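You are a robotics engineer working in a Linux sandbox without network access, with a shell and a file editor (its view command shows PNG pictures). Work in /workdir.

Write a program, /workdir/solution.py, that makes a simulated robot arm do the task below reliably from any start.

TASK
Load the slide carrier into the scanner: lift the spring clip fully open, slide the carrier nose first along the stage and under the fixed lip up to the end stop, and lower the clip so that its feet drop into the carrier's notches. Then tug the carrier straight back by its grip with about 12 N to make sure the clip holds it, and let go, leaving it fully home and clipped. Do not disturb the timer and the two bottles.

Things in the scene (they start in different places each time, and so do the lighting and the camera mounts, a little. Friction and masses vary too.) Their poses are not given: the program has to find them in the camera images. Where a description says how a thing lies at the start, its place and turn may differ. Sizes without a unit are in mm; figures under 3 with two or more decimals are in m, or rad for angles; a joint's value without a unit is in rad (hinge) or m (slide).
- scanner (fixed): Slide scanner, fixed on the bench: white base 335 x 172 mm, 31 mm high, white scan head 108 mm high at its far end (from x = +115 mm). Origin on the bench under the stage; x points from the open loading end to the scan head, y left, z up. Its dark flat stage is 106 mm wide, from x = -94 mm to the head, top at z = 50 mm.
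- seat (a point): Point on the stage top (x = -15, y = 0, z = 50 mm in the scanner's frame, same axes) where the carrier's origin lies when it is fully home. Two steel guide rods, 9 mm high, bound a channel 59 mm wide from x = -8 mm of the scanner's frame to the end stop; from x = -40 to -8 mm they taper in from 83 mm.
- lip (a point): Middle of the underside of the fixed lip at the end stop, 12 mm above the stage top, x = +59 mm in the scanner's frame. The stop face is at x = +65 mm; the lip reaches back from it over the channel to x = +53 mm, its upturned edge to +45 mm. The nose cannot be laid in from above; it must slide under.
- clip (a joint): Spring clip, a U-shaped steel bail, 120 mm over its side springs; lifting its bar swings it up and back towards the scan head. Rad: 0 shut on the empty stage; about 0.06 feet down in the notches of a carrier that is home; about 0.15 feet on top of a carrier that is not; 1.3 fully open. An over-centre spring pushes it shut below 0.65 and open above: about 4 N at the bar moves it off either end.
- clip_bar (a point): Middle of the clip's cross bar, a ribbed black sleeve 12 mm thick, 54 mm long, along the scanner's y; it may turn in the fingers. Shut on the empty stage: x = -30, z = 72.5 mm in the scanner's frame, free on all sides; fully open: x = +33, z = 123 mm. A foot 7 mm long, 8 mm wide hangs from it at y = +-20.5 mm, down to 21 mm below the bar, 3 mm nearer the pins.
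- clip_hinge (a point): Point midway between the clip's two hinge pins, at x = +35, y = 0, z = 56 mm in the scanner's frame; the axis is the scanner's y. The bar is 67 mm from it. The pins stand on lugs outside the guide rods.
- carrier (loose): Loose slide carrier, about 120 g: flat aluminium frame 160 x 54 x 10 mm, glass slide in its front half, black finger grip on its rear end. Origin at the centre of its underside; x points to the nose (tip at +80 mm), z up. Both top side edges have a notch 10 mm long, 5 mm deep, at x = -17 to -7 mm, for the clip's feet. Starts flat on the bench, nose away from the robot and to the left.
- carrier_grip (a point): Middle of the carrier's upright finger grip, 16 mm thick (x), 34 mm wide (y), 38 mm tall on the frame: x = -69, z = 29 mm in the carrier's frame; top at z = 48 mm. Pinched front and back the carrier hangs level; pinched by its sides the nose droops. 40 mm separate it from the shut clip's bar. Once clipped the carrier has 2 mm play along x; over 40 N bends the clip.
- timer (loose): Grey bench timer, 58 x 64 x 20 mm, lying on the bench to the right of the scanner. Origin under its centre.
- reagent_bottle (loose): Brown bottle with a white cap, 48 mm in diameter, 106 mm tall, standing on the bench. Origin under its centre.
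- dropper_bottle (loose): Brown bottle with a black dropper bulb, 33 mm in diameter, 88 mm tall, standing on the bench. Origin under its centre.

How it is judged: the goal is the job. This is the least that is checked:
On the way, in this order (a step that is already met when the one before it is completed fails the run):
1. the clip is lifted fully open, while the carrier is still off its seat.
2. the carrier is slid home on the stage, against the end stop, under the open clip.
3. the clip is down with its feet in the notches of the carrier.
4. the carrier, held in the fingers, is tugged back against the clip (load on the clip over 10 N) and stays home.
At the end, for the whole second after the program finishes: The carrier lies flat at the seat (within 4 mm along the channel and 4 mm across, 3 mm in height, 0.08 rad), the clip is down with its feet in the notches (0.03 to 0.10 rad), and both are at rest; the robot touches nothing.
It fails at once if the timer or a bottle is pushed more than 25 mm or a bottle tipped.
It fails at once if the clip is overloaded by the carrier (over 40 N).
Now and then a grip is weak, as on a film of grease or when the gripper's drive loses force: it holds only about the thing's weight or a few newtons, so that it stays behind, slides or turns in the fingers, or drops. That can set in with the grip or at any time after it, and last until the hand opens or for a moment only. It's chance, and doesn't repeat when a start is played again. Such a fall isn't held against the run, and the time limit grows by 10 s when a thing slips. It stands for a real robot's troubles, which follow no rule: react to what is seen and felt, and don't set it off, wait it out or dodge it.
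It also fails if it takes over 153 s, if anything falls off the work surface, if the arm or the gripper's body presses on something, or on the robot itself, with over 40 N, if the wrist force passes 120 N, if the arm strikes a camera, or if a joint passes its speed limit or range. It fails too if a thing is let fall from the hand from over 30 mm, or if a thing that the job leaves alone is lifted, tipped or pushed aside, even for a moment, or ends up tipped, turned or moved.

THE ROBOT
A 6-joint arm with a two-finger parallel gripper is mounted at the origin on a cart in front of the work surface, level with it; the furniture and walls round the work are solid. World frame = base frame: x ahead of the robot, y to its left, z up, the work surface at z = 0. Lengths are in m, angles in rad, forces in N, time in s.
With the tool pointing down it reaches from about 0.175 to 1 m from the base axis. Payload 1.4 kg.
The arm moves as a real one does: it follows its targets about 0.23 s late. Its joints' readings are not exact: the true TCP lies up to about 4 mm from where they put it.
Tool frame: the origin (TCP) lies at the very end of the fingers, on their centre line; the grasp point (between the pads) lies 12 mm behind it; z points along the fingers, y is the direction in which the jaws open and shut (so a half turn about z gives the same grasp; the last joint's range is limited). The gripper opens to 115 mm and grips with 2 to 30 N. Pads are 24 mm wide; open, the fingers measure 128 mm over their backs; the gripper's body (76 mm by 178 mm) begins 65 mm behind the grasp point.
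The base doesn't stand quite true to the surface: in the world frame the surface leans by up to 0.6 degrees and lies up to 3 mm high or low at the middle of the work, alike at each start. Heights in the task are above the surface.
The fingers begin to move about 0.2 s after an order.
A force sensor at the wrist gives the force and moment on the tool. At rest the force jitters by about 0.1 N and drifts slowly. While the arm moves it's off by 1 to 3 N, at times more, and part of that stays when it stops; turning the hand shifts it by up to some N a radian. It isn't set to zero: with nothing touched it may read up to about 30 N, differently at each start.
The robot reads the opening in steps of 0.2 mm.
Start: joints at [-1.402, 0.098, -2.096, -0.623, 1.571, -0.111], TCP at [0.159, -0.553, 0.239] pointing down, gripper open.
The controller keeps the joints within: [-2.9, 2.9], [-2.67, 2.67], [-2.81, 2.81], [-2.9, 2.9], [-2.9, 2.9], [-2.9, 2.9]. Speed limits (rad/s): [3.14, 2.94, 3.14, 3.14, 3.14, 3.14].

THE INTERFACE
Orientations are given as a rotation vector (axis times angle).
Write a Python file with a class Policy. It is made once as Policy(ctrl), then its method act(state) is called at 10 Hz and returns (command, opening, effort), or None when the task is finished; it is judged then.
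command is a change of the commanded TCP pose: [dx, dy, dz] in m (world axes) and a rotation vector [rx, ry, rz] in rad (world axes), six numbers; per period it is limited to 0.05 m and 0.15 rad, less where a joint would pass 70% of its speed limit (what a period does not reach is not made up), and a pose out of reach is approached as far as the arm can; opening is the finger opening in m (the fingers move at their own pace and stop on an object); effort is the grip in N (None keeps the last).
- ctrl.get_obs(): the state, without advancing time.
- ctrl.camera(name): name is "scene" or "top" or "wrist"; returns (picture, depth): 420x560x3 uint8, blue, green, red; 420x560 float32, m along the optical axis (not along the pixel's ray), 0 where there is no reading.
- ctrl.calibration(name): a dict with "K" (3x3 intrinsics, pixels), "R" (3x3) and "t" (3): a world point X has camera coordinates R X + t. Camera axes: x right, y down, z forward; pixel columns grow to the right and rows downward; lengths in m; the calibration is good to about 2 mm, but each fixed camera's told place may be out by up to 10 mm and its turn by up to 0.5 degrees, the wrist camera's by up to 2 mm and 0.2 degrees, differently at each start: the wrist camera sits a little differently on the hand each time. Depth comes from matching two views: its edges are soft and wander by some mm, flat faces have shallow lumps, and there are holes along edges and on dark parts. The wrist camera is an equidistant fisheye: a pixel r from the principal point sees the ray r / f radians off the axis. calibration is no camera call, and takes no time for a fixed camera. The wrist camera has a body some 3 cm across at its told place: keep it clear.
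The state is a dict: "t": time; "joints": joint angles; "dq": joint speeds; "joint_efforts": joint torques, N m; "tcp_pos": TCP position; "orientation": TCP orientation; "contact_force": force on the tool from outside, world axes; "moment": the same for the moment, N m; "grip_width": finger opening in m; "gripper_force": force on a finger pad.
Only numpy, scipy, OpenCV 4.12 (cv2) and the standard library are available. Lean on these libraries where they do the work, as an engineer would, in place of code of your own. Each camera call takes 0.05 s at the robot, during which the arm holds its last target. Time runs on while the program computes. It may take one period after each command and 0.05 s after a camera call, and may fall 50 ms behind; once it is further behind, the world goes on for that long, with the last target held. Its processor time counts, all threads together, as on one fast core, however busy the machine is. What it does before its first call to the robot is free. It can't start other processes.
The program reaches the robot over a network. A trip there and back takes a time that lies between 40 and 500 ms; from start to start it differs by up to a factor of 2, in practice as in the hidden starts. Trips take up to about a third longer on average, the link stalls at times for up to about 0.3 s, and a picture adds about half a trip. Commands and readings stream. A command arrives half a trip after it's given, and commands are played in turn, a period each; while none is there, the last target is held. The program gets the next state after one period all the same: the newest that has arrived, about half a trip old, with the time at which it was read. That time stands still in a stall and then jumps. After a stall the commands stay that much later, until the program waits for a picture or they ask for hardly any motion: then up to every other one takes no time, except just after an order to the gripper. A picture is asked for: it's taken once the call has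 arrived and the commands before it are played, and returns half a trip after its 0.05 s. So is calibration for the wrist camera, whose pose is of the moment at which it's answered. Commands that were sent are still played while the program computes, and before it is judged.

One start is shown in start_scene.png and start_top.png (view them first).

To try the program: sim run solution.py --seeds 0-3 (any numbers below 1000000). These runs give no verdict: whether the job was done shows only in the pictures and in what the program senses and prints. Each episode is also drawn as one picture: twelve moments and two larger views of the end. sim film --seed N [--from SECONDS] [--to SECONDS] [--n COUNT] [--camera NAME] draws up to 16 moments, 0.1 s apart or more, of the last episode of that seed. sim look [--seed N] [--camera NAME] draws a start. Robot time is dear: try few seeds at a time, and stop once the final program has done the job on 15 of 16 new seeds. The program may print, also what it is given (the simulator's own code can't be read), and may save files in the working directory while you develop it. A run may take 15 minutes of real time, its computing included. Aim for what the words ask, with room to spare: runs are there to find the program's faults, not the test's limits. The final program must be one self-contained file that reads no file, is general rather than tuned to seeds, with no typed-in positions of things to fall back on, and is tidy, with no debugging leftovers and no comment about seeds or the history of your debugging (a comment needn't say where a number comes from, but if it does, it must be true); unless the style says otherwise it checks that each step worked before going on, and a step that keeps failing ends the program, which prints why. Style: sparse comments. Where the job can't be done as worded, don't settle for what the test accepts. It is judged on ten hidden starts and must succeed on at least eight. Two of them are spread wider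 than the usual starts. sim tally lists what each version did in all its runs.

View /workdir/start_scene.png

View /workdir/start_top.png

```bash
cd /workdir; ls -la; sim --help; sim run --help; sim film --help; sim look --help; nproc; python3 -V
```

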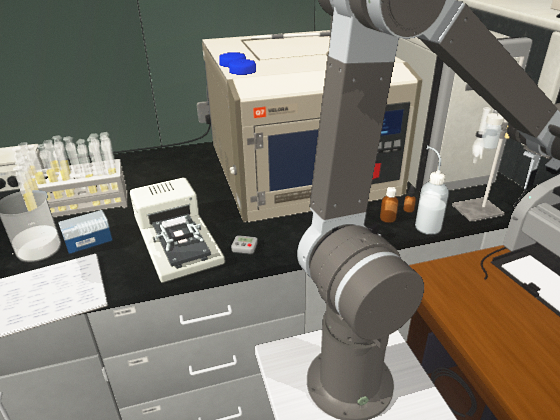

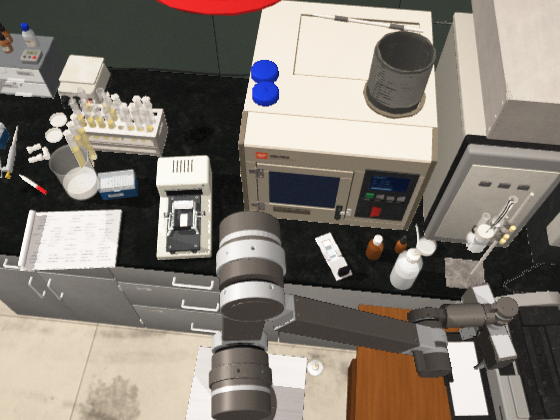

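```text
total 748
drwxr-xr-x  3 agent agent   4096 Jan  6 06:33 .
drwxr-xr-x 23 root  root    4096 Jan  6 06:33 ..
drwxr-xr-x  2 agent agent   4096 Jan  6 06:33 pics
-rw-r--r--  1 agent agent 378476 Jan  1  1970 start_scene.png
-rw-r--r--  1 agent agent 371900 Jan  1  1970 start_top.png
usage: sim [-h] {run,look,film,tally} ...

positional arguments:
  {run,look,film,tally}

options:
  -h, --help            show this help message and exit
usage: sim run [-h] [--seeds SEEDS] [--film] program

positional arguments:
  program

options:
  -h, --help     show this help message and exit
  --seeds SEEDS
  --film
usage: sim film [-h] [--seed SEED] [--from START] [--to STOP] [--n N]
                [--camera CAMERA]

options:
  -h, --help       show this help message and exit
  --seed SEED
  --from START
  --to STOP
  --n N
  --camera CAMERA
usage: sim look [-h] [--seed SEED] [--camera CAMERA]

options:
  -h, --help       show this help message and exit
  --seed SEED
  --camera CAMERA
4
Python 3.13.15
```

```bash
cd /workdir; mkdir -p data; cat > cap.py <<'E'
import numpy as np, pickle, time, os
class Policy:
    def __init__(s, ctrl):
        s.c=ctrl; s.n=0
    def act(s, st):
        d={'st':st}
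        for n in ['scene','top','wrist']:
            d[n]=(s.c.camera(n), s.c.calibration(n))
            print(n, s.c.get_obs()['t'], d[n][1])
        print(st)
        k=len(os.listdir('/workdir/data'))
        pickle.dump(d,open(f'/workdir/data/s{k}.pkl','wb'))
        return None
E
sim run cap.py --seeds 0-5; ls data pics; python3 -c "import matplotlib; print(matplotlib.__version__)"
```

```text
seed 0: ran (4.33 s)
  peaks (forces smoothed over 0.04 s; joint_speed as a share of its limit): {'wrist_N': 0.02, 'joint_speed': 0.0}
  printed:
    scene 0.5333 {'K': array([[466.94419005,   0.        , 287.72553019],
           [  0.        , 466.94419005, 206.71441175],
           [  0.        ,   0.        ,   1.        ]]), 'R': array([[-0.31026742, -0.95009528, -0.03245129],
           [-0.52047815,  0.19833683, -0.83052092],
           [ 0.79551029, -0.24079339, -0.55604129]]), 't': array([0.09970241, 0.34062743, 0.92979076])}
    top 1.35 {'K': array([[535.92202266,   0.        , 279.62431889],
           [  0.        , 535.92202266, 217.25993505],
           [  0.        ,   0.        ,   1.        ]]), 'R': array([[ 0.08593141, -0.99629623, -0.00309947],
           [-0.86074976, -0.07267305, -0.50381392],
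           [ 0.50172267,  0.04596131, -0.86380665]]), 't': array([-0.0849157 ,  0.51527088,  1.45676492])}
    wrist 2.6833 {'K': array([[325.1922621 ,   0.        , 276.3850313 ],
           [  0.        , 325.1922621 , 207.53570826],
           [  0.        ,   0.        ,   1.        ]]), 'R': array([[-9.61053968e-01, -2.76360730e-01,  1.33937212e-04],
           [-2.67496314e-01,  9.30349201e-01,  2.50790920e-01],
           [-6.94333702e-02,  2.40987781e-01, -9.68041268e-01]]), 't': array([0.01732034, 0.52416541, 0.53604843])}
    {'t': 0.0, 'joints': array([-1.40240268,  0.09791817, -2.09571965, -0.62241621,  1.57080048,
           -0.11141055]), 'dq': array([ 3.82735984e-04, -1.71782033e-04,  4.61497769e-05, -1.87653677e-03,
           -7.96405397e-04,  4.55162690e-04]), 'joint_efforts': array([-2.91265308e-02, -2.08685224e+01,  1.52643333e+01, -2.29896803e+00,
           -4.61132035e-03,  7.46981562e-03]), 'tcp_pos': array([ 0.15877444, -0.55255563,  0.238437  ]), 'orientation': array([-2.50927300e+00,  1.88978819e+00,  4.81113454e-04]), 'contact_force': array([  6.62529281,  12.98568978, -21.76709709]), 'moment': array([ 0.43946453, -0.01645119,  0.12463703]), 'gripper_force': 0.0, 'grip_width': 0.11503799999999999}
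seed 1: ran (3.5 s)
  peaks (forces smoothed over 0.04 s; joint_speed as a share of its limit): {'wrist_N': 0.02, 'joint_speed': 0.0}
  printed:
    scene 0.4 {'K': array([[466.94419005,   0.        , 287.72553019],
           [  0.        , 466.94419005, 206.71441175],
           [  0.        ,   0.        ,   1.        ]]), 'R': array([[-0.27746788, -0.9606571 , -0.01222799],
           [-0.5252547 ,  0.16234257, -0.83531574],
           [ 0.80443712, -0.22535047, -0.54963451]]), 't': array([0.12728663, 0.35631719, 0.91493635])}
    top 1.05 {'K': array([[535.92202266,   0.        , 279.62431889],
           [  0.        , 535.92202266, 217.25993505],
           [  0.        ,   0.        ,   1.        ]]), 'R': array([[ 0.05965451, -0.99799201, -0.02129036],
           [-0.87161045, -0.04168047, -0.48842395],
           [ 0.48655581,  0.04769359, -0.8723467 ]]), 't': array([-0.07383544,  0.4837524 ,  1.46190519])}
    wrist 2.0417 {'K': array([[325.1922621 ,   0.        , 276.3850313 ],
           [  0.        , 325.1922621 , 207.53570826],
           [  0.        ,   0.        ,   1.        ]]), 'R': array([[-9.61053910e-01, -2.76360930e-01,  1.33848540e-04],
           [-2.67496541e-01,  9.30349179e-01,  2.50790762e-01],
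           [-6.94332941e-02,  2.40987638e-01, -9.68041309e-01]]), 't': array([0.0173218 , 0.52416581, 0.53604782])}
    {'t': 0.0, 'joints': array([-1.40239792,  0.09792253, -2.09572629, -0.62242095,  1.57080182,
           -0.11139795]), 'dq': array([-0.0001049 ,  0.00017197,  0.00015015, -0.0016124 ,  0.00056054,
            0.00107045]), 'joint_efforts': array([-2.50954004e-02, -2.08928987e+01,  1.52735338e+01, -2.29620739e+00,
            1.59304231e-02,  1.73449826e-02]), 'tcp_pos': array([ 0.15877697, -0.55255257,  0.23843179]), 'orientation': array([-2.50926138e+00,  1.88979484e+00,  4.86819158e-04]), 'contact_force': array([  2.00337154, -12.20005215,  -5.60809497]), 'moment': array([ 0.03623577, -0.0074688 ,  0.03881297]), 'gripper_force': 0.0, 'grip_width': 0.11503799999999999}
seed 2: ran (4.29 s)
  peaks (forces smoothed over 0.04 s; joint_speed as a share of its limit): {'wrist_N': 0.02, 'joint_speed': 0.0}
  printed:
    scene 0.5917 {'K': array([[466.94419005,   0.        , 287.72553019],
           [  0.        , 466.94419005, 206.71441175],
           [  0.        ,   0.        ,   1.        ]]), 'R': array([[-0.284211  , -0.95873052, -0.00773863],
           [-0.53093333,  0.16410323, -0.83137232],
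           [ 0.79833195, -0.23217646, -0.55566193]]), 't': array([0.09699404, 0.34457978, 0.93682188])}
    top 1.4167 {'K': array([[535.92202266,   0.        , 279.62431889],
           [  0.        , 535.92202266, 217.25993505],
           [  0.        ,   0.        ,   1.        ]]), 'R': array([[ 0.06490598, -0.99763484, -0.02262617],
           [-0.86551868, -0.04499666, -0.49885139],
           [ 0.49665342,  0.05196181, -0.86639215]]), 't': array([-0.07846054,  0.50816681,  1.49073112])}
    wrist 2.7333 {'K': array([[325.1922621 ,   0.        , 276.3850313 ],
           [  0.        , 325.1922621 , 207.53570826],
           [  0.        ,   0.        ,   1.        ]]), 'R': array([[-9.61053906e-01, -2.76360945e-01,  1.33856263e-04],
           [-2.67496556e-01,  9.30349183e-01,  2.50790729e-01],
           [-6.94332960e-02,  2.40987604e-01, -9.68041317e-01]]), 't': array([0.01732479, 0.52416628, 0.53604668])}
    {'t': 0.0, 'joints': array([-1.40239151,  0.0979227 , -2.09572322, -0.62241665,  1.57079664,
           -0.11139413]), 'dq': array([-1.92838578e-04, -2.68300543e-04,  1.20074519e-03, -1.32862849e-03,
            2.18854351e-04, -6.33485140e-05]), 'joint_efforts': array([-2.90597509e-02, -2.09092846e+01,  1.52636069e+01, -2.29933861e+00,
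           -2.92456764e-03, -1.33562836e-02]), 'tcp_pos': array([ 0.15877951, -0.55255225,  0.23843259]), 'orientation': array([-2.50926607e+00,  1.88979328e+00,  4.94003621e-04]), 'contact_force': array([ -0.49310415,  -4.79662988, -18.63214205]), 'moment': array([ 0.08960934, -0.28405196,  0.0717136 ]), 'gripper_force': 0.0, 'grip_width': 0.11503799999999999}
seed 3: ran (3.86 s)
  peaks (forces smoothed over 0.04 s; joint_speed as a share of its limit): {'wrist_N': 0.02, 'joint_speed': 0.0}
  printed:
    scene 0.4917 {'K': array([[466.94419005,   0.        , 287.72553019],
           [  0.        , 466.94419005, 206.71441175],
           [  0.        ,   0.        ,   1.        ]]), 'R': array([[-0.25873933, -0.96579523,  0.01713274],
           [-0.53509535,  0.12854189, -0.83495506],
           [ 0.80419334, -0.22520336, -0.55005138]]), 't': array([0.10724   , 0.3623199 , 0.93030544])}
    top 1.15 {'K': array([[535.92202266,   0.        , 279.62431889],
           [  0.        , 535.92202266, 217.25993505],
           [  0.        ,   0.        ,   1.        ]]), 'R': array([[ 0.09075531, -0.99585094, -0.0066616 ],
           [-0.86750425, -0.07576998, -0.49162515],
           [ 0.48908062,  0.05039655, -0.87078145]]), 't': array([-0.09674866,  0.50223418,  1.48266947])}
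    wrist 2.3083 {'K': array([[325.1922621 ,   0.        , 276.3850313 ],
           [  0.        , 325.1922621 , 207.53570826],
           [  0.        ,   0.        ,   1.        ]]), 'R': array([[-9.61053933e-01, -2.76360852e-01,  1.33697798e-04],
           [-2.67496500e-01,  9.30349186e-01,  2.50790778e-01],
           [-6.94331387e-02,  2.40987700e-01, -9.68041305e-01]]), 't': array([0.0173217 , 0.5241661 , 0.53604824])}
    {'t': 0.0, 'joints': array([-1.40239613,  0.09792184, -2.09572798, -0.62241719,  1.57080823,
           -0.11140046]), 'dq': array([-0.00030897,  0.00039999,  0.00082949, -0.00118826, -0.00034773,
            0.00010225]), 'joint_efforts': array([-4.46182739e-02, -2.09368147e+01,  1.52594190e+01, -2.27848338e+00,
            5.84746608e-03, -2.63166345e-03]), 'tcp_pos': array([ 0.15877903, -0.55255051,  0.23843066]), 'orientation': array([-2.50925912e+00,  1.88978468e+00,  4.85334225e-04]), 'contact_force': array([ 6.07471865, -0.1310836 ,  0.35897572]), 'moment': array([-0.00976679, -0.07732106,  0.05347578]), 'gripper_force': 0.0, 'grip_width': 0.11503799999999999}
seed 4: ran (3.32 s)
  peaks (forces smoothed over 0.04 s; joint_speed as a share of its limit): {'wrist_N': 0.02, 'joint_speed': 0.0}
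  printed:
    scene 0.3917 {'K': array([[466.94419005,   0.        , 287.72553019],
           [  0.        , 466.94419005, 206.71441175],
           [  0.        ,   0.        ,   1.        ]]), 'R': array([[-0.28850857, -0.95747623,  0.00144071],
           [-0.54104359,  0.16178648, -0.82528599],
           [ 0.78995863, -0.23888157, -0.56471316]]), 't': array([0.11293575, 0.35654847, 0.94428501])}
    top 0.9417 {'K': array([[535.92202266,   0.        , 279.62431889],
           [  0.        , 535.92202266, 217.25993505],
           [  0.        ,   0.        ,   1.        ]]), 'R': array([[ 0.04371388, -0.99882565, -0.02089042],
           [-0.86384084, -0.02728547, -0.50302535],
           [ 0.50186462,  0.04003519, -0.86401915]]), 't': array([-0.08167117,  0.50972711,  1.44687524])}
    wrist 1.85 {'K': array([[325.1922621 ,   0.        , 276.3850313 ],
           [  0.        , 325.1922621 , 207.53570826],
           [  0.        ,   0.        ,   1.        ]]), 'R': array([[-9.61053880e-01, -2.76361036e-01,  1.33596862e-04],
           [-2.67496686e-01,  9.30349071e-01,  2.50791009e-01],
           [-6.94331546e-02,  2.40987935e-01, -9.68041245e-01]]), 't': array([0.01732169, 0.52416545, 0.53604781])}
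    {'t': 0.0, 'joints': array([-1.4023968 ,  0.09792273, -2.09572457, -0.62241337,  1.57080282,
           -0.11140079]), 'dq': array([-4.69570110e-05,  2.14644856e-04,  5.51745523e-04, -1.89781668e-03,
           -5.33894839e-04,  6.22902014e-04]), 'joint_efforts': array([-3.23016358e-02, -2.09237078e+01,  1.52593357e+01, -2.29196685e+00,
           -1.95491026e-02, -1.01382847e-02]), 'tcp_pos': array([ 0.15877766, -0.55255156,  0.23843131]), 'orientation': array([-2.50926122e+00,  1.88978694e+00,  4.92660745e-04]), 'contact_force': array([-14.99764847,  -1.15734817,  -4.59233412]), 'moment': array([-0.06806098,  0.41250639,  0.12886961]), 'gripper_force': 0.0, 'grip_width': 0.11503799999999999}
seed 5: ran (3.91 s)
  peaks (forces smoothed over 0.04 s; joint_speed as a share of its limit): {'wrist_N': 0.02, 'joint_speed': 0.0}
  printed:
    scene 0.5417 {'K': array([[466.94419005,   0.        , 287.72553019],
           [  0.        , 466.94419005, 206.71441175],
           [  0.        ,   0.        ,   1.        ]]), 'R': array([[-0.28487274, -0.95846876, -0.01360701],
           [-0.5062372 ,  0.16248586, -0.84694879],
           [ 0.8139849 , -0.23438425, -0.53150033]]), 't': array([0.13160887, 0.36974736, 0.91806965])}
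    top 1.3083 {'K': array([[535.92202266,   0.        , 279.62431889],
           [  0.        , 535.92202266, 217.25993505],
           [  0.        ,   0.        ,   1.        ]]), 'R': array([[ 0.06201864, -0.99797542, -0.01409774],
           [-0.86080158, -0.04633444, -0.50682716],
           [ 0.50514784,  0.04356809, -0.86193241]]), 't': array([-0.08538448,  0.50876317,  1.48430128])}
    wrist 2.3833 {'K': array([[325.1922621 ,   0.        , 276.3850313 ],
           [  0.        , 325.1922621 , 207.53570826],
           [  0.        ,   0.        ,   1.        ]]), 'R': array([[-9.61053881e-01, -2.76361031e-01,  1.33756892e-04],
           [-2.67496656e-01,  9.30349130e-01,  2.50790819e-01],
           [-6.94332500e-02,  2.40987711e-01, -9.68041294e-01]]), 't': array([0.01732382, 0.52416613, 0.53604712])}
    {'t': 0.0, 'joints': array([-1.40239577,  0.09791769, -2.09572581, -0.62242445,  1.57080372,
           -0.11140677]), 'dq': array([ 2.21726446e-04,  7.91877269e-04,  4.08533154e-04, -2.21243738e-03,
            8.90559102e-06,  4.44075411e-04]), 'joint_efforts': array([-3.04628982e-02, -2.09577779e+01,  1.52407165e+01, -2.28339893e+00,
           -2.45383425e-02,  8.68855248e-03]), 'tcp_pos': array([ 0.15877874, -0.5525533 ,  0.2384354 ]), 'orientation': array([-2.50927549e+00,  1.88978390e+00,  4.74683077e-04]), 'contact_force': array([  3.07632778, -15.31189092,  -2.95605775]), 'moment': array([-1.03936413, -0.11510656, -0.49208978]), 'gripper_force': 0.0, 'grip_width': 0.11503799999999999}
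6 run
data:
s0.pkl
s1.pkl
s2.pkl
s3.pkl
s4.pkl
s5.pkl

pics:
Traceback (most recent call last):
  File "<string>", line 1, in <module>
    import matplotlib; print(matplotlib.__version__)
    ^^^^^^^^^^^^^^^^^
ModuleNotFoundError: No module named 'matplotlib'
```

```bash
cd /workdir; cat > v.py <<'E'
import pickle,cv2,numpy as np
D=[pickle.load(open(f'data/s{k}.pkl','rb')) for k in range(6)]
cv2.imwrite('pics/tops.png',np.vstack([np.hstack([D[r*2+c]['top'][0][0][120:330] for c in range(2)]) for r in range(3)]).repeat(1,0))
cv2.imwrite('pics/scenes.png',np.vstack([np.hstack([D[r*2+c]['scene'][0][0][120:330] for c in range(2)]) for r in range(3)]))
def cloud(d):
    (im,dep),c=d
    v,u=np.mgrid[:420,:560];K=c['K']
    P=np.stack([(u-K[0,2])/K[0,0]*dep,(v-K[1,2])/K[1,1]*dep,dep],-1)
    return (P-c['t'])@c['R']
o=[]
for n in ['top','scene']:
    W=cloud(D[0][n]);z=cv2.applyColorMap(np.clip((W[...,2]+.02)/.16*255,0,255).astype('u1'),cv2.COLORMAP_TURBO);z[D[0][n][0][1]==0]=0
    o.append(np.hstack([D[0][n][0][0],z]))
    c=D[0][n][1];print(-c['R'].T@c['t'])
im,dep=D[0]['wrist'][0]
z=cv2.applyColorMap(np.clip(dep/.6*255,0,255).astype('u1'),cv2.COLORMAP_TURBO);z[dep==0]=0
o.append(np.hstack([im,z]))
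cv2.imwrite('pics/d.png',np.vstack(o))
from scipy.spatial.transform import Rotation as Ro
c=D[0]['wrist'][1];st=D[0]['st'];R=Ro.from_rotvec(st['orientation']).as_matrix()
print(R, R.T@(-c['R'].T@c['t']-st['tcp_pos']), R.T@c['R'].T)
E
python3 v.py
```

View /workdir/pics/tops.png

View /workdir/pics/scenes.png

View /workdir/pics/d.png

```text
[-0.28067416 -0.1330144   1.53734753]
[-0.52652254  0.26650651  0.81239931]
[[ 2.76164053e-01 -9.61110510e-01 -6.13896805e-05]
 [-9.61110415e-01 -2.76164053e-01  4.32126367e-04]
 [-4.32274816e-04 -6.03355074e-05 -9.99999905e-01]] [ 0.06687123 -0.01750432 -0.14905571] [[ 2.04686358e-04 -9.68149620e-01 -2.50372265e-01]
 [ 9.99999960e-01  1.49564303e-04  2.39186744e-04]
 [-1.94121802e-04 -2.50372304e-01  9.68149612e-01]]
```

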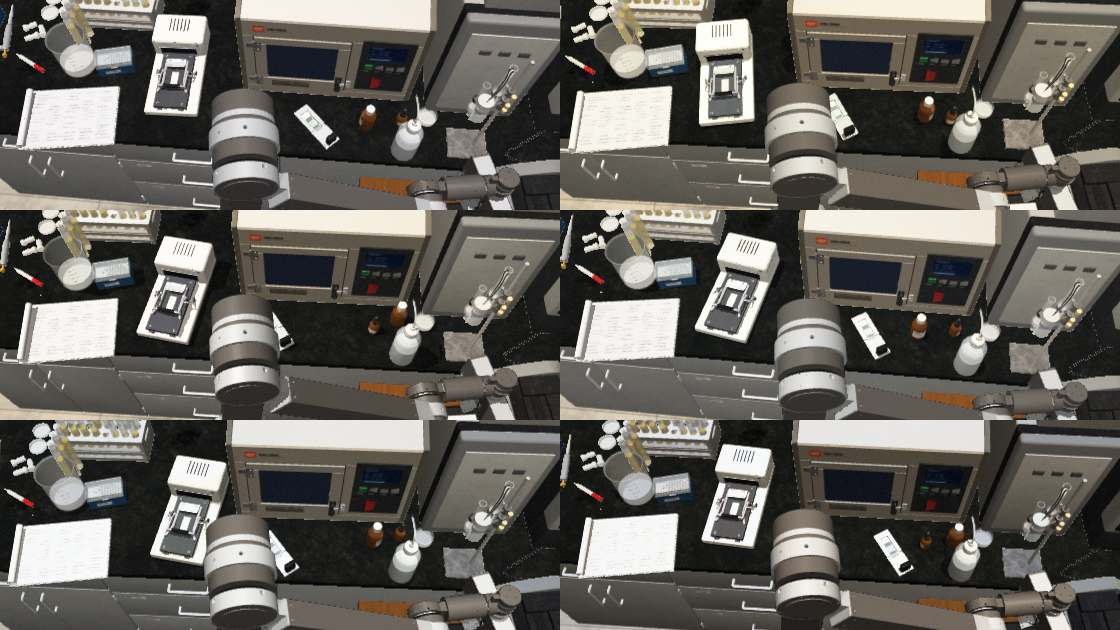

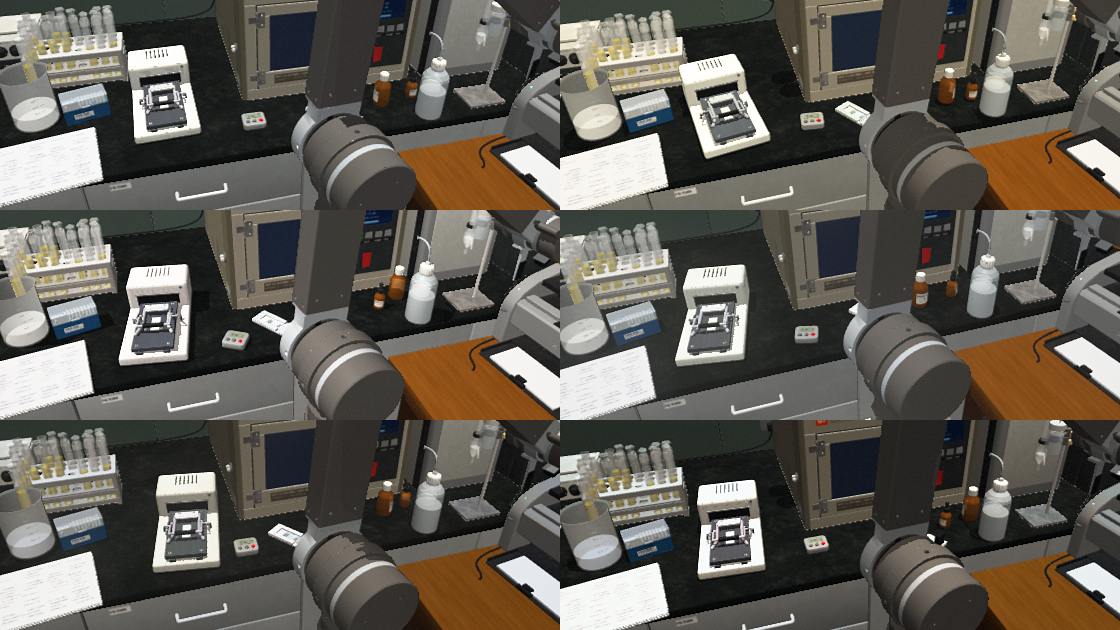

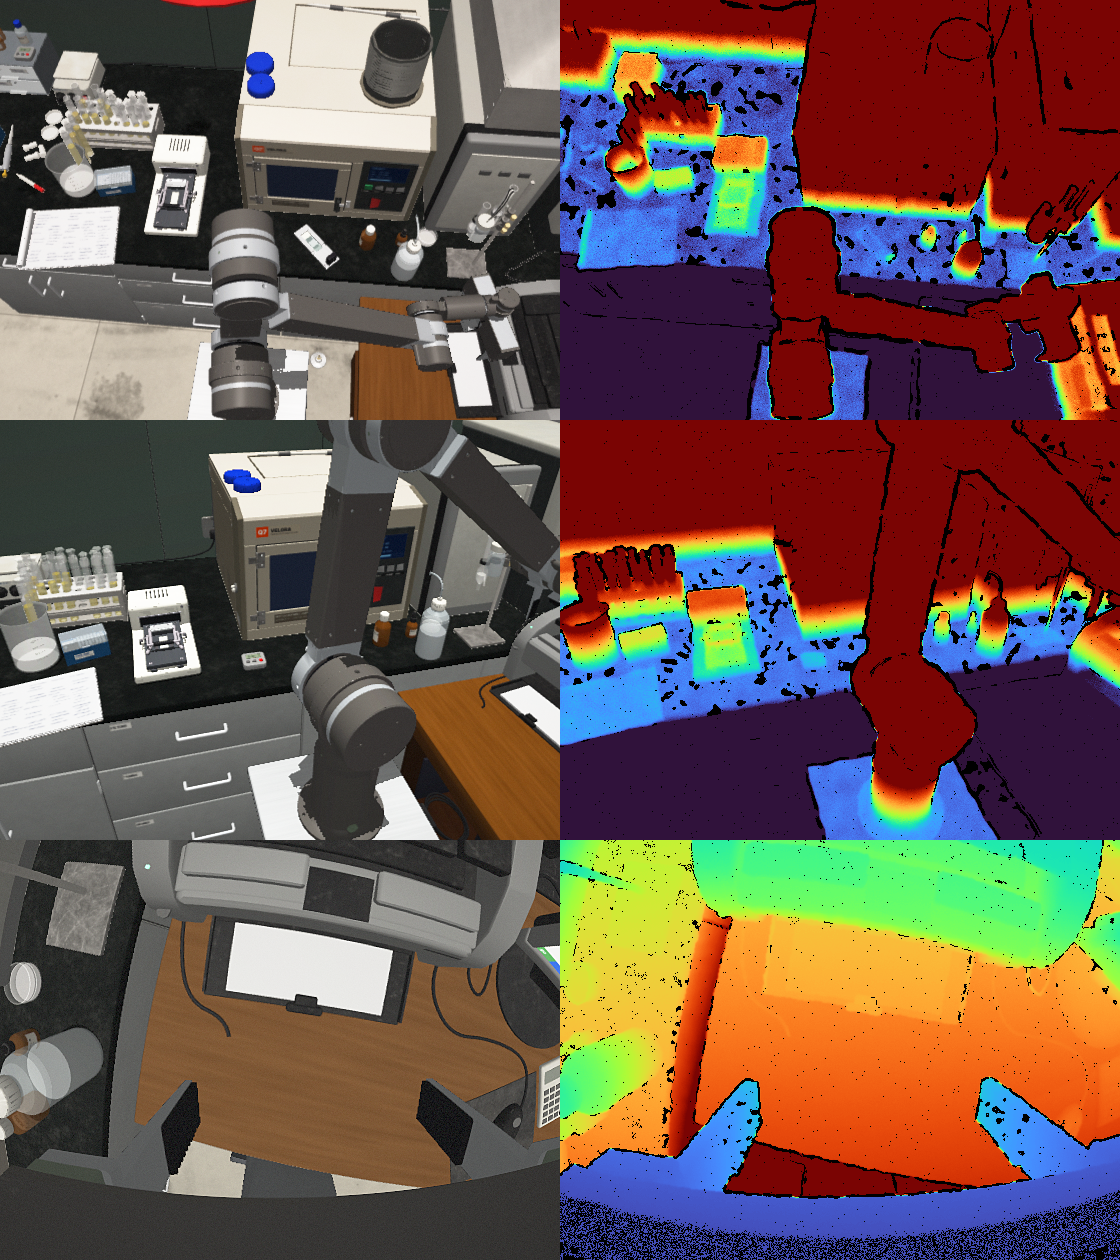

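```bash
cd /workdir; cat > u.py <<'E'
import pickle,cv2,numpy as np
def cloud(d,fish=False):
    (im,dep),c=d
    v,u=np.mgrid[:420,:560];K=c['K']
    x,y=(u-K[0,2])/K[0,0],(v-K[1,2])/K[1,1]
    if fish:
        r=np.hypot(x,y)+1e-9;s=np.tan(r)/r;x,y=x*s,y*s
    P=np.stack([x*dep,y*dep,dep],-1)
    return (P-c['t'])@c['R']
def ortho(ds,x0,x1,y0,y1,res,zmax,zmin=-.02,dil=0):
    H,Wd=int((x1-x0)/res),int((y1-y0)/res)
    C=np.zeros((H,Wd,3),'u1');Z=np.full((H,Wd),-9.)
    P=[];Cs=[]
    for d,f in ds:
        W=cloud(d,f);m=d[0][1]>0;P.append(W[m]);Cs.append(d[0][0][m])
    P=np.vstack(P);Cs=np.vstack(Cs);o=np.argsort(P[:,2]);P=P[o];Cs=Cs[o]
    i=((x1-P[:,0])/res).astype(int);j=((y1-P[:,1])/res).astype(int)
    m=(i>=0)&(i<H)&(j>=0)&(j<Wd)&(P[:,2]<zmax)
    C[i[m],j[m]]=Cs[m];Z[i[m],j[m]]=P[m,2]
    z=cv2.applyColorMap(np.clip((Z-zmin)/(zmax-zmin)*255,0,255).astype('u1'),cv2.COLORMAP_TURBO);z[Z==-9]=0
    return C,z
E
cat > v.py <<'E'
from u import *
D=[pickle.load(open(f'data/s{k}.pkl','rb')) for k in range(6)]
d=D[0]
C,z=ortho([(d['top'],0),(d['scene'],0),(d['wrist'],1)],-.3,1.1,-1,.8,.004,.6)
o=np.vstack([C,z]);o=cv2.resize(o,None,fx=2,fy=2,interpolation=0)
for k in range(2):
  for x in np.arange(-.2,1.1,.2): cv2.putText(o,'%.1f-'%x,(0,int(k*700+(1.1-x)/.002)+4),0,.4,(255,255,255))
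for y in np.arange(-.8,.8,.2): cv2.putText(o,'|%.1f'%y,(int((.8-y)/.002),700),0,.4,(255,255,255))
cv2.imwrite('pics/o.png',o)
E
python3 v.py
```

View /workdir/pics/o.png

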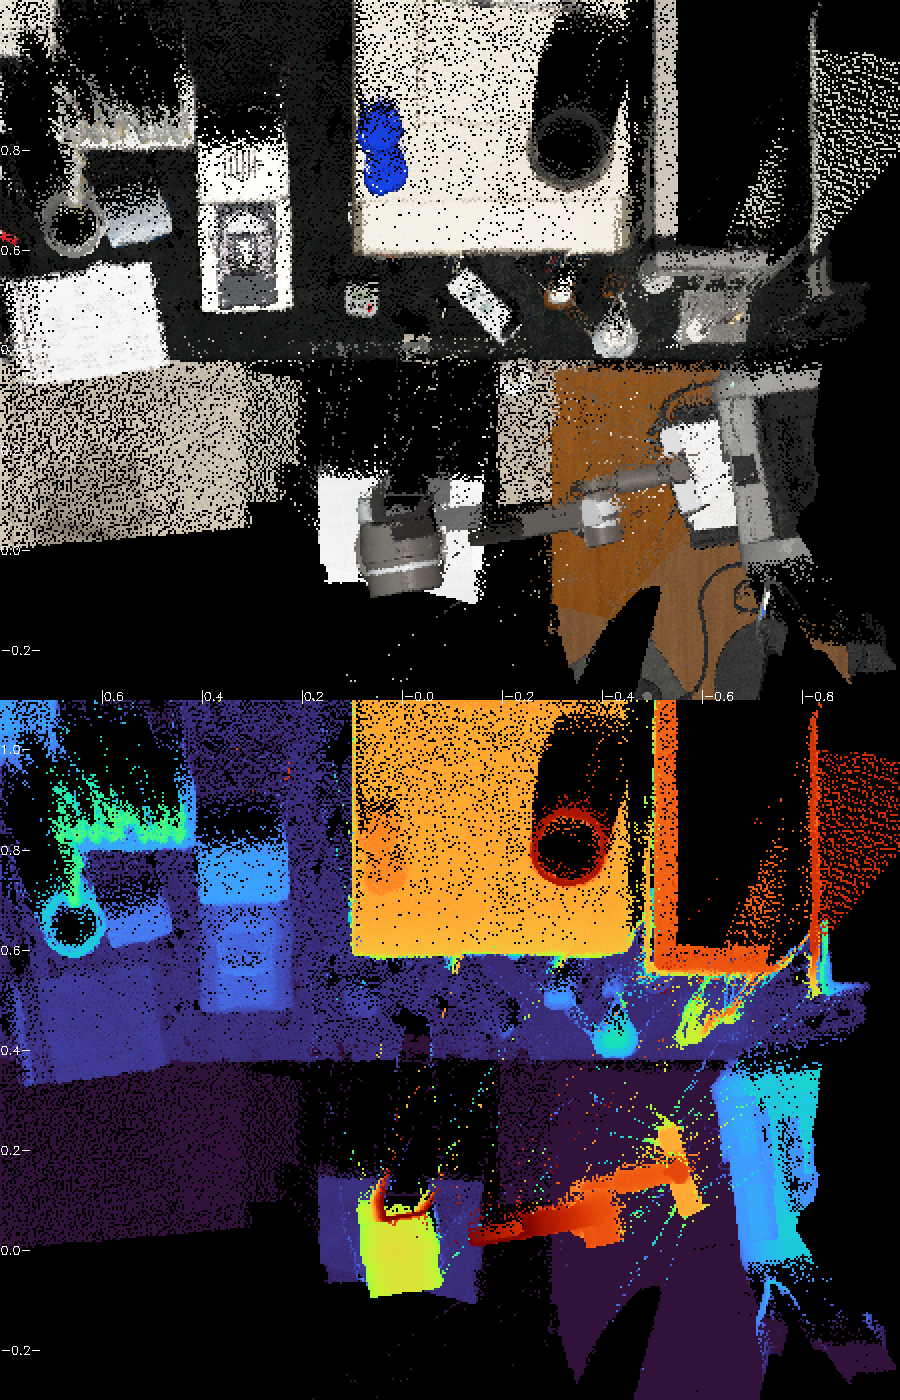

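```bash
cd /workdir; cat > cap.py <<'E'
import numpy as np, pickle, time, os
from scipy.spatial.transform import Rotation as Ro
def down(yaw): return Ro.from_euler('z',yaw)*Ro.from_euler('x',np.pi)
class Policy:
    def __init__(s, ctrl):
        s.c=ctrl; s.g=s.run(); s.log=[]; s.w=.115; s.d={}
    def act(s, st):
        s.st=st
        r=next(s.g,None)
        s.log.append((st,s.p.copy(),s.w))
        if r is None:
            s.d['log']=s.log
            pickle.dump(s.d,open(f'/workdir/data/w{len(os.listdir("/workdir/data"))}.pkl','wb'))
        return r
    def go(s,p,yaw,T):
        p0,R0=s.p.copy(),s.R; rv=(down(yaw)*R0.inv()).as_rotvec(); n=int(T*10)
        for i in range(1,n+1):
            a=(1-np.cos(np.pi*i/n))/2
            q=p0+a*(np.array(p)-p0);R=Ro.from_rotvec(rv*a)*R0
            c=np.r_[q-s.p,(R*s.R.inv()).as_rotvec()];s.p,s.R=q,R
            yield c,s.w,20
    def wait(s,n):
        for i in range(n): yield np.zeros(6),s.w,20
    def snap(s,k,n='wrist'):
        yield from s.wait(12)
        s.d[k]=(s.c.camera(n),s.c.calibration(n)); s.d[k+'_st']=s.c.get_obs()
        print(k,s.st['t'],s.st['tcp_pos']-s.p,s.st['joints'],s.st['contact_force'])
    def run(s):
        s.p=s.st['tcp_pos'].copy();s.R=Ro.from_rotvec(s.st['orientation'])
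        yield from s.go([.25,-.28,.26],-1.2,1.5)
        yield from s.go([.40,-.18,.22],-1.0,1.2)
        yield from s.snap('c1')
        yield from s.go([.43,-.2,.11],-1.0,1.2)
        yield from s.snap('c2')
        yield from s.go([.38,-.15,.24],-1.0,1.)
        yield from s.go([.40,.25,.24],-1.57,2)
        s.w=.06
        yield from s.go([.56,.32,.2],-1.57,1.2)
        yield from s.snap('s1')
        yield from s.snap('top','top')
        yield from s.snap('scene','scene')
        s.w=.115
        yield from s.go([.56,.32,.13],-1.57,1.2)
        yield from s.snap('s2')
        s.w=.016
        yield from s.snap('s3')
E
sim run cap.py --seeds 0; ls data pics
cat > v.py <<'E'
from u import *
d=pickle.load(open('data/w6.pkl','rb'))
o=[]
for n in ['c1','c2','s1','s2','s3']:
    W=cloud(d[n],1);z=cv2.applyColorMap(np.clip((W[...,2]+.02)/.2*255,0,255).astype('u1'),cv2.COLORMAP_TURBO);z[d[n][0][1]==0]=0
    o.append(np.hstack([d[n][0][0],z]))
o.append(np.hstack([d['top'][0][0],d['scene'][0][0]]))
cv2.imwrite('pics/d.png',np.vstack(o[:3]));cv2.imwrite('pics/d2.png',np.vstack(o[3:]))
E
python3 v.py
```

View /workdir/pics/d.png

View /workdir/pics/d2.png

```text
seed 0: ran (27.77 s)
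  peaks (forces smoothed over 0.04 s; joint_speed as a share of its limit): {'wrist_N': 0.46, 'joint_speed': 0.39}
  printed:
    c1 3.625 [-0.00028987 -0.000425    0.00035108] [-0.57015047 -0.20072606 -2.42712575 -0.65653077  1.57052113  0.43070261] [  6.2627963   13.08513146 -21.97317581]
    c2 7.55 [ 7.83992653e-05 -1.34166447e-04  5.99951148e-04] [-0.57057348  0.17584994 -2.43321565 -1.03949166  1.57051555  0.42943847] [  6.5408507   13.1376117  -21.60347951]
    s1 14.5583 [-0.00035212 -0.0002193   0.00080497] [ 0.41994362  0.29906969 -1.95315945 -0.68244171  1.5703343   1.98994485] [  6.81072559  12.75288361 -21.52697111]
    top 16.8833 [ 2.19175536e-05 -1.09633471e-04  1.05946474e-04] [ 0.4198622   0.3010795  -1.95180901 -0.68183293  1.57033379  1.98987255] [  6.90535211  12.89998346 -21.70270271]
    scene 19.0083 [ 1.92668323e-05 -1.12020583e-04  1.01263428e-04] [ 0.41986019  0.30108081 -1.95181819 -0.68183808  1.57033471  1.98987054] [  6.65791628  13.00504386 -21.95793367]
    s2 22.15 [ 1.34226018e-04 -6.44691910e-05  5.87752978e-04] [ 0.41985582  0.42126979 -1.99108085 -0.84183728  1.57033168  1.98986844] [  6.58625396  13.25960503 -21.79887697]
    s3 24.75 [ 1.80844063e-05 -1.11963166e-04  1.01238607e-04] [ 0.41985995  0.42199623 -1.99124895 -0.84218025  1.57033793  1.98979626] [  6.73483482  13.09709323 -21.62642375]
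seed 0 drawn, picture: /workdir/pics/film_7_0.png
1 run
data:
s0.pkl
s1.pkl
s2.pkl
s3.pkl
s4.pkl
s5.pkl
w6.pkl

pics:
d.png
film_7_0.png
o.png
scenes.png
tops.png
```

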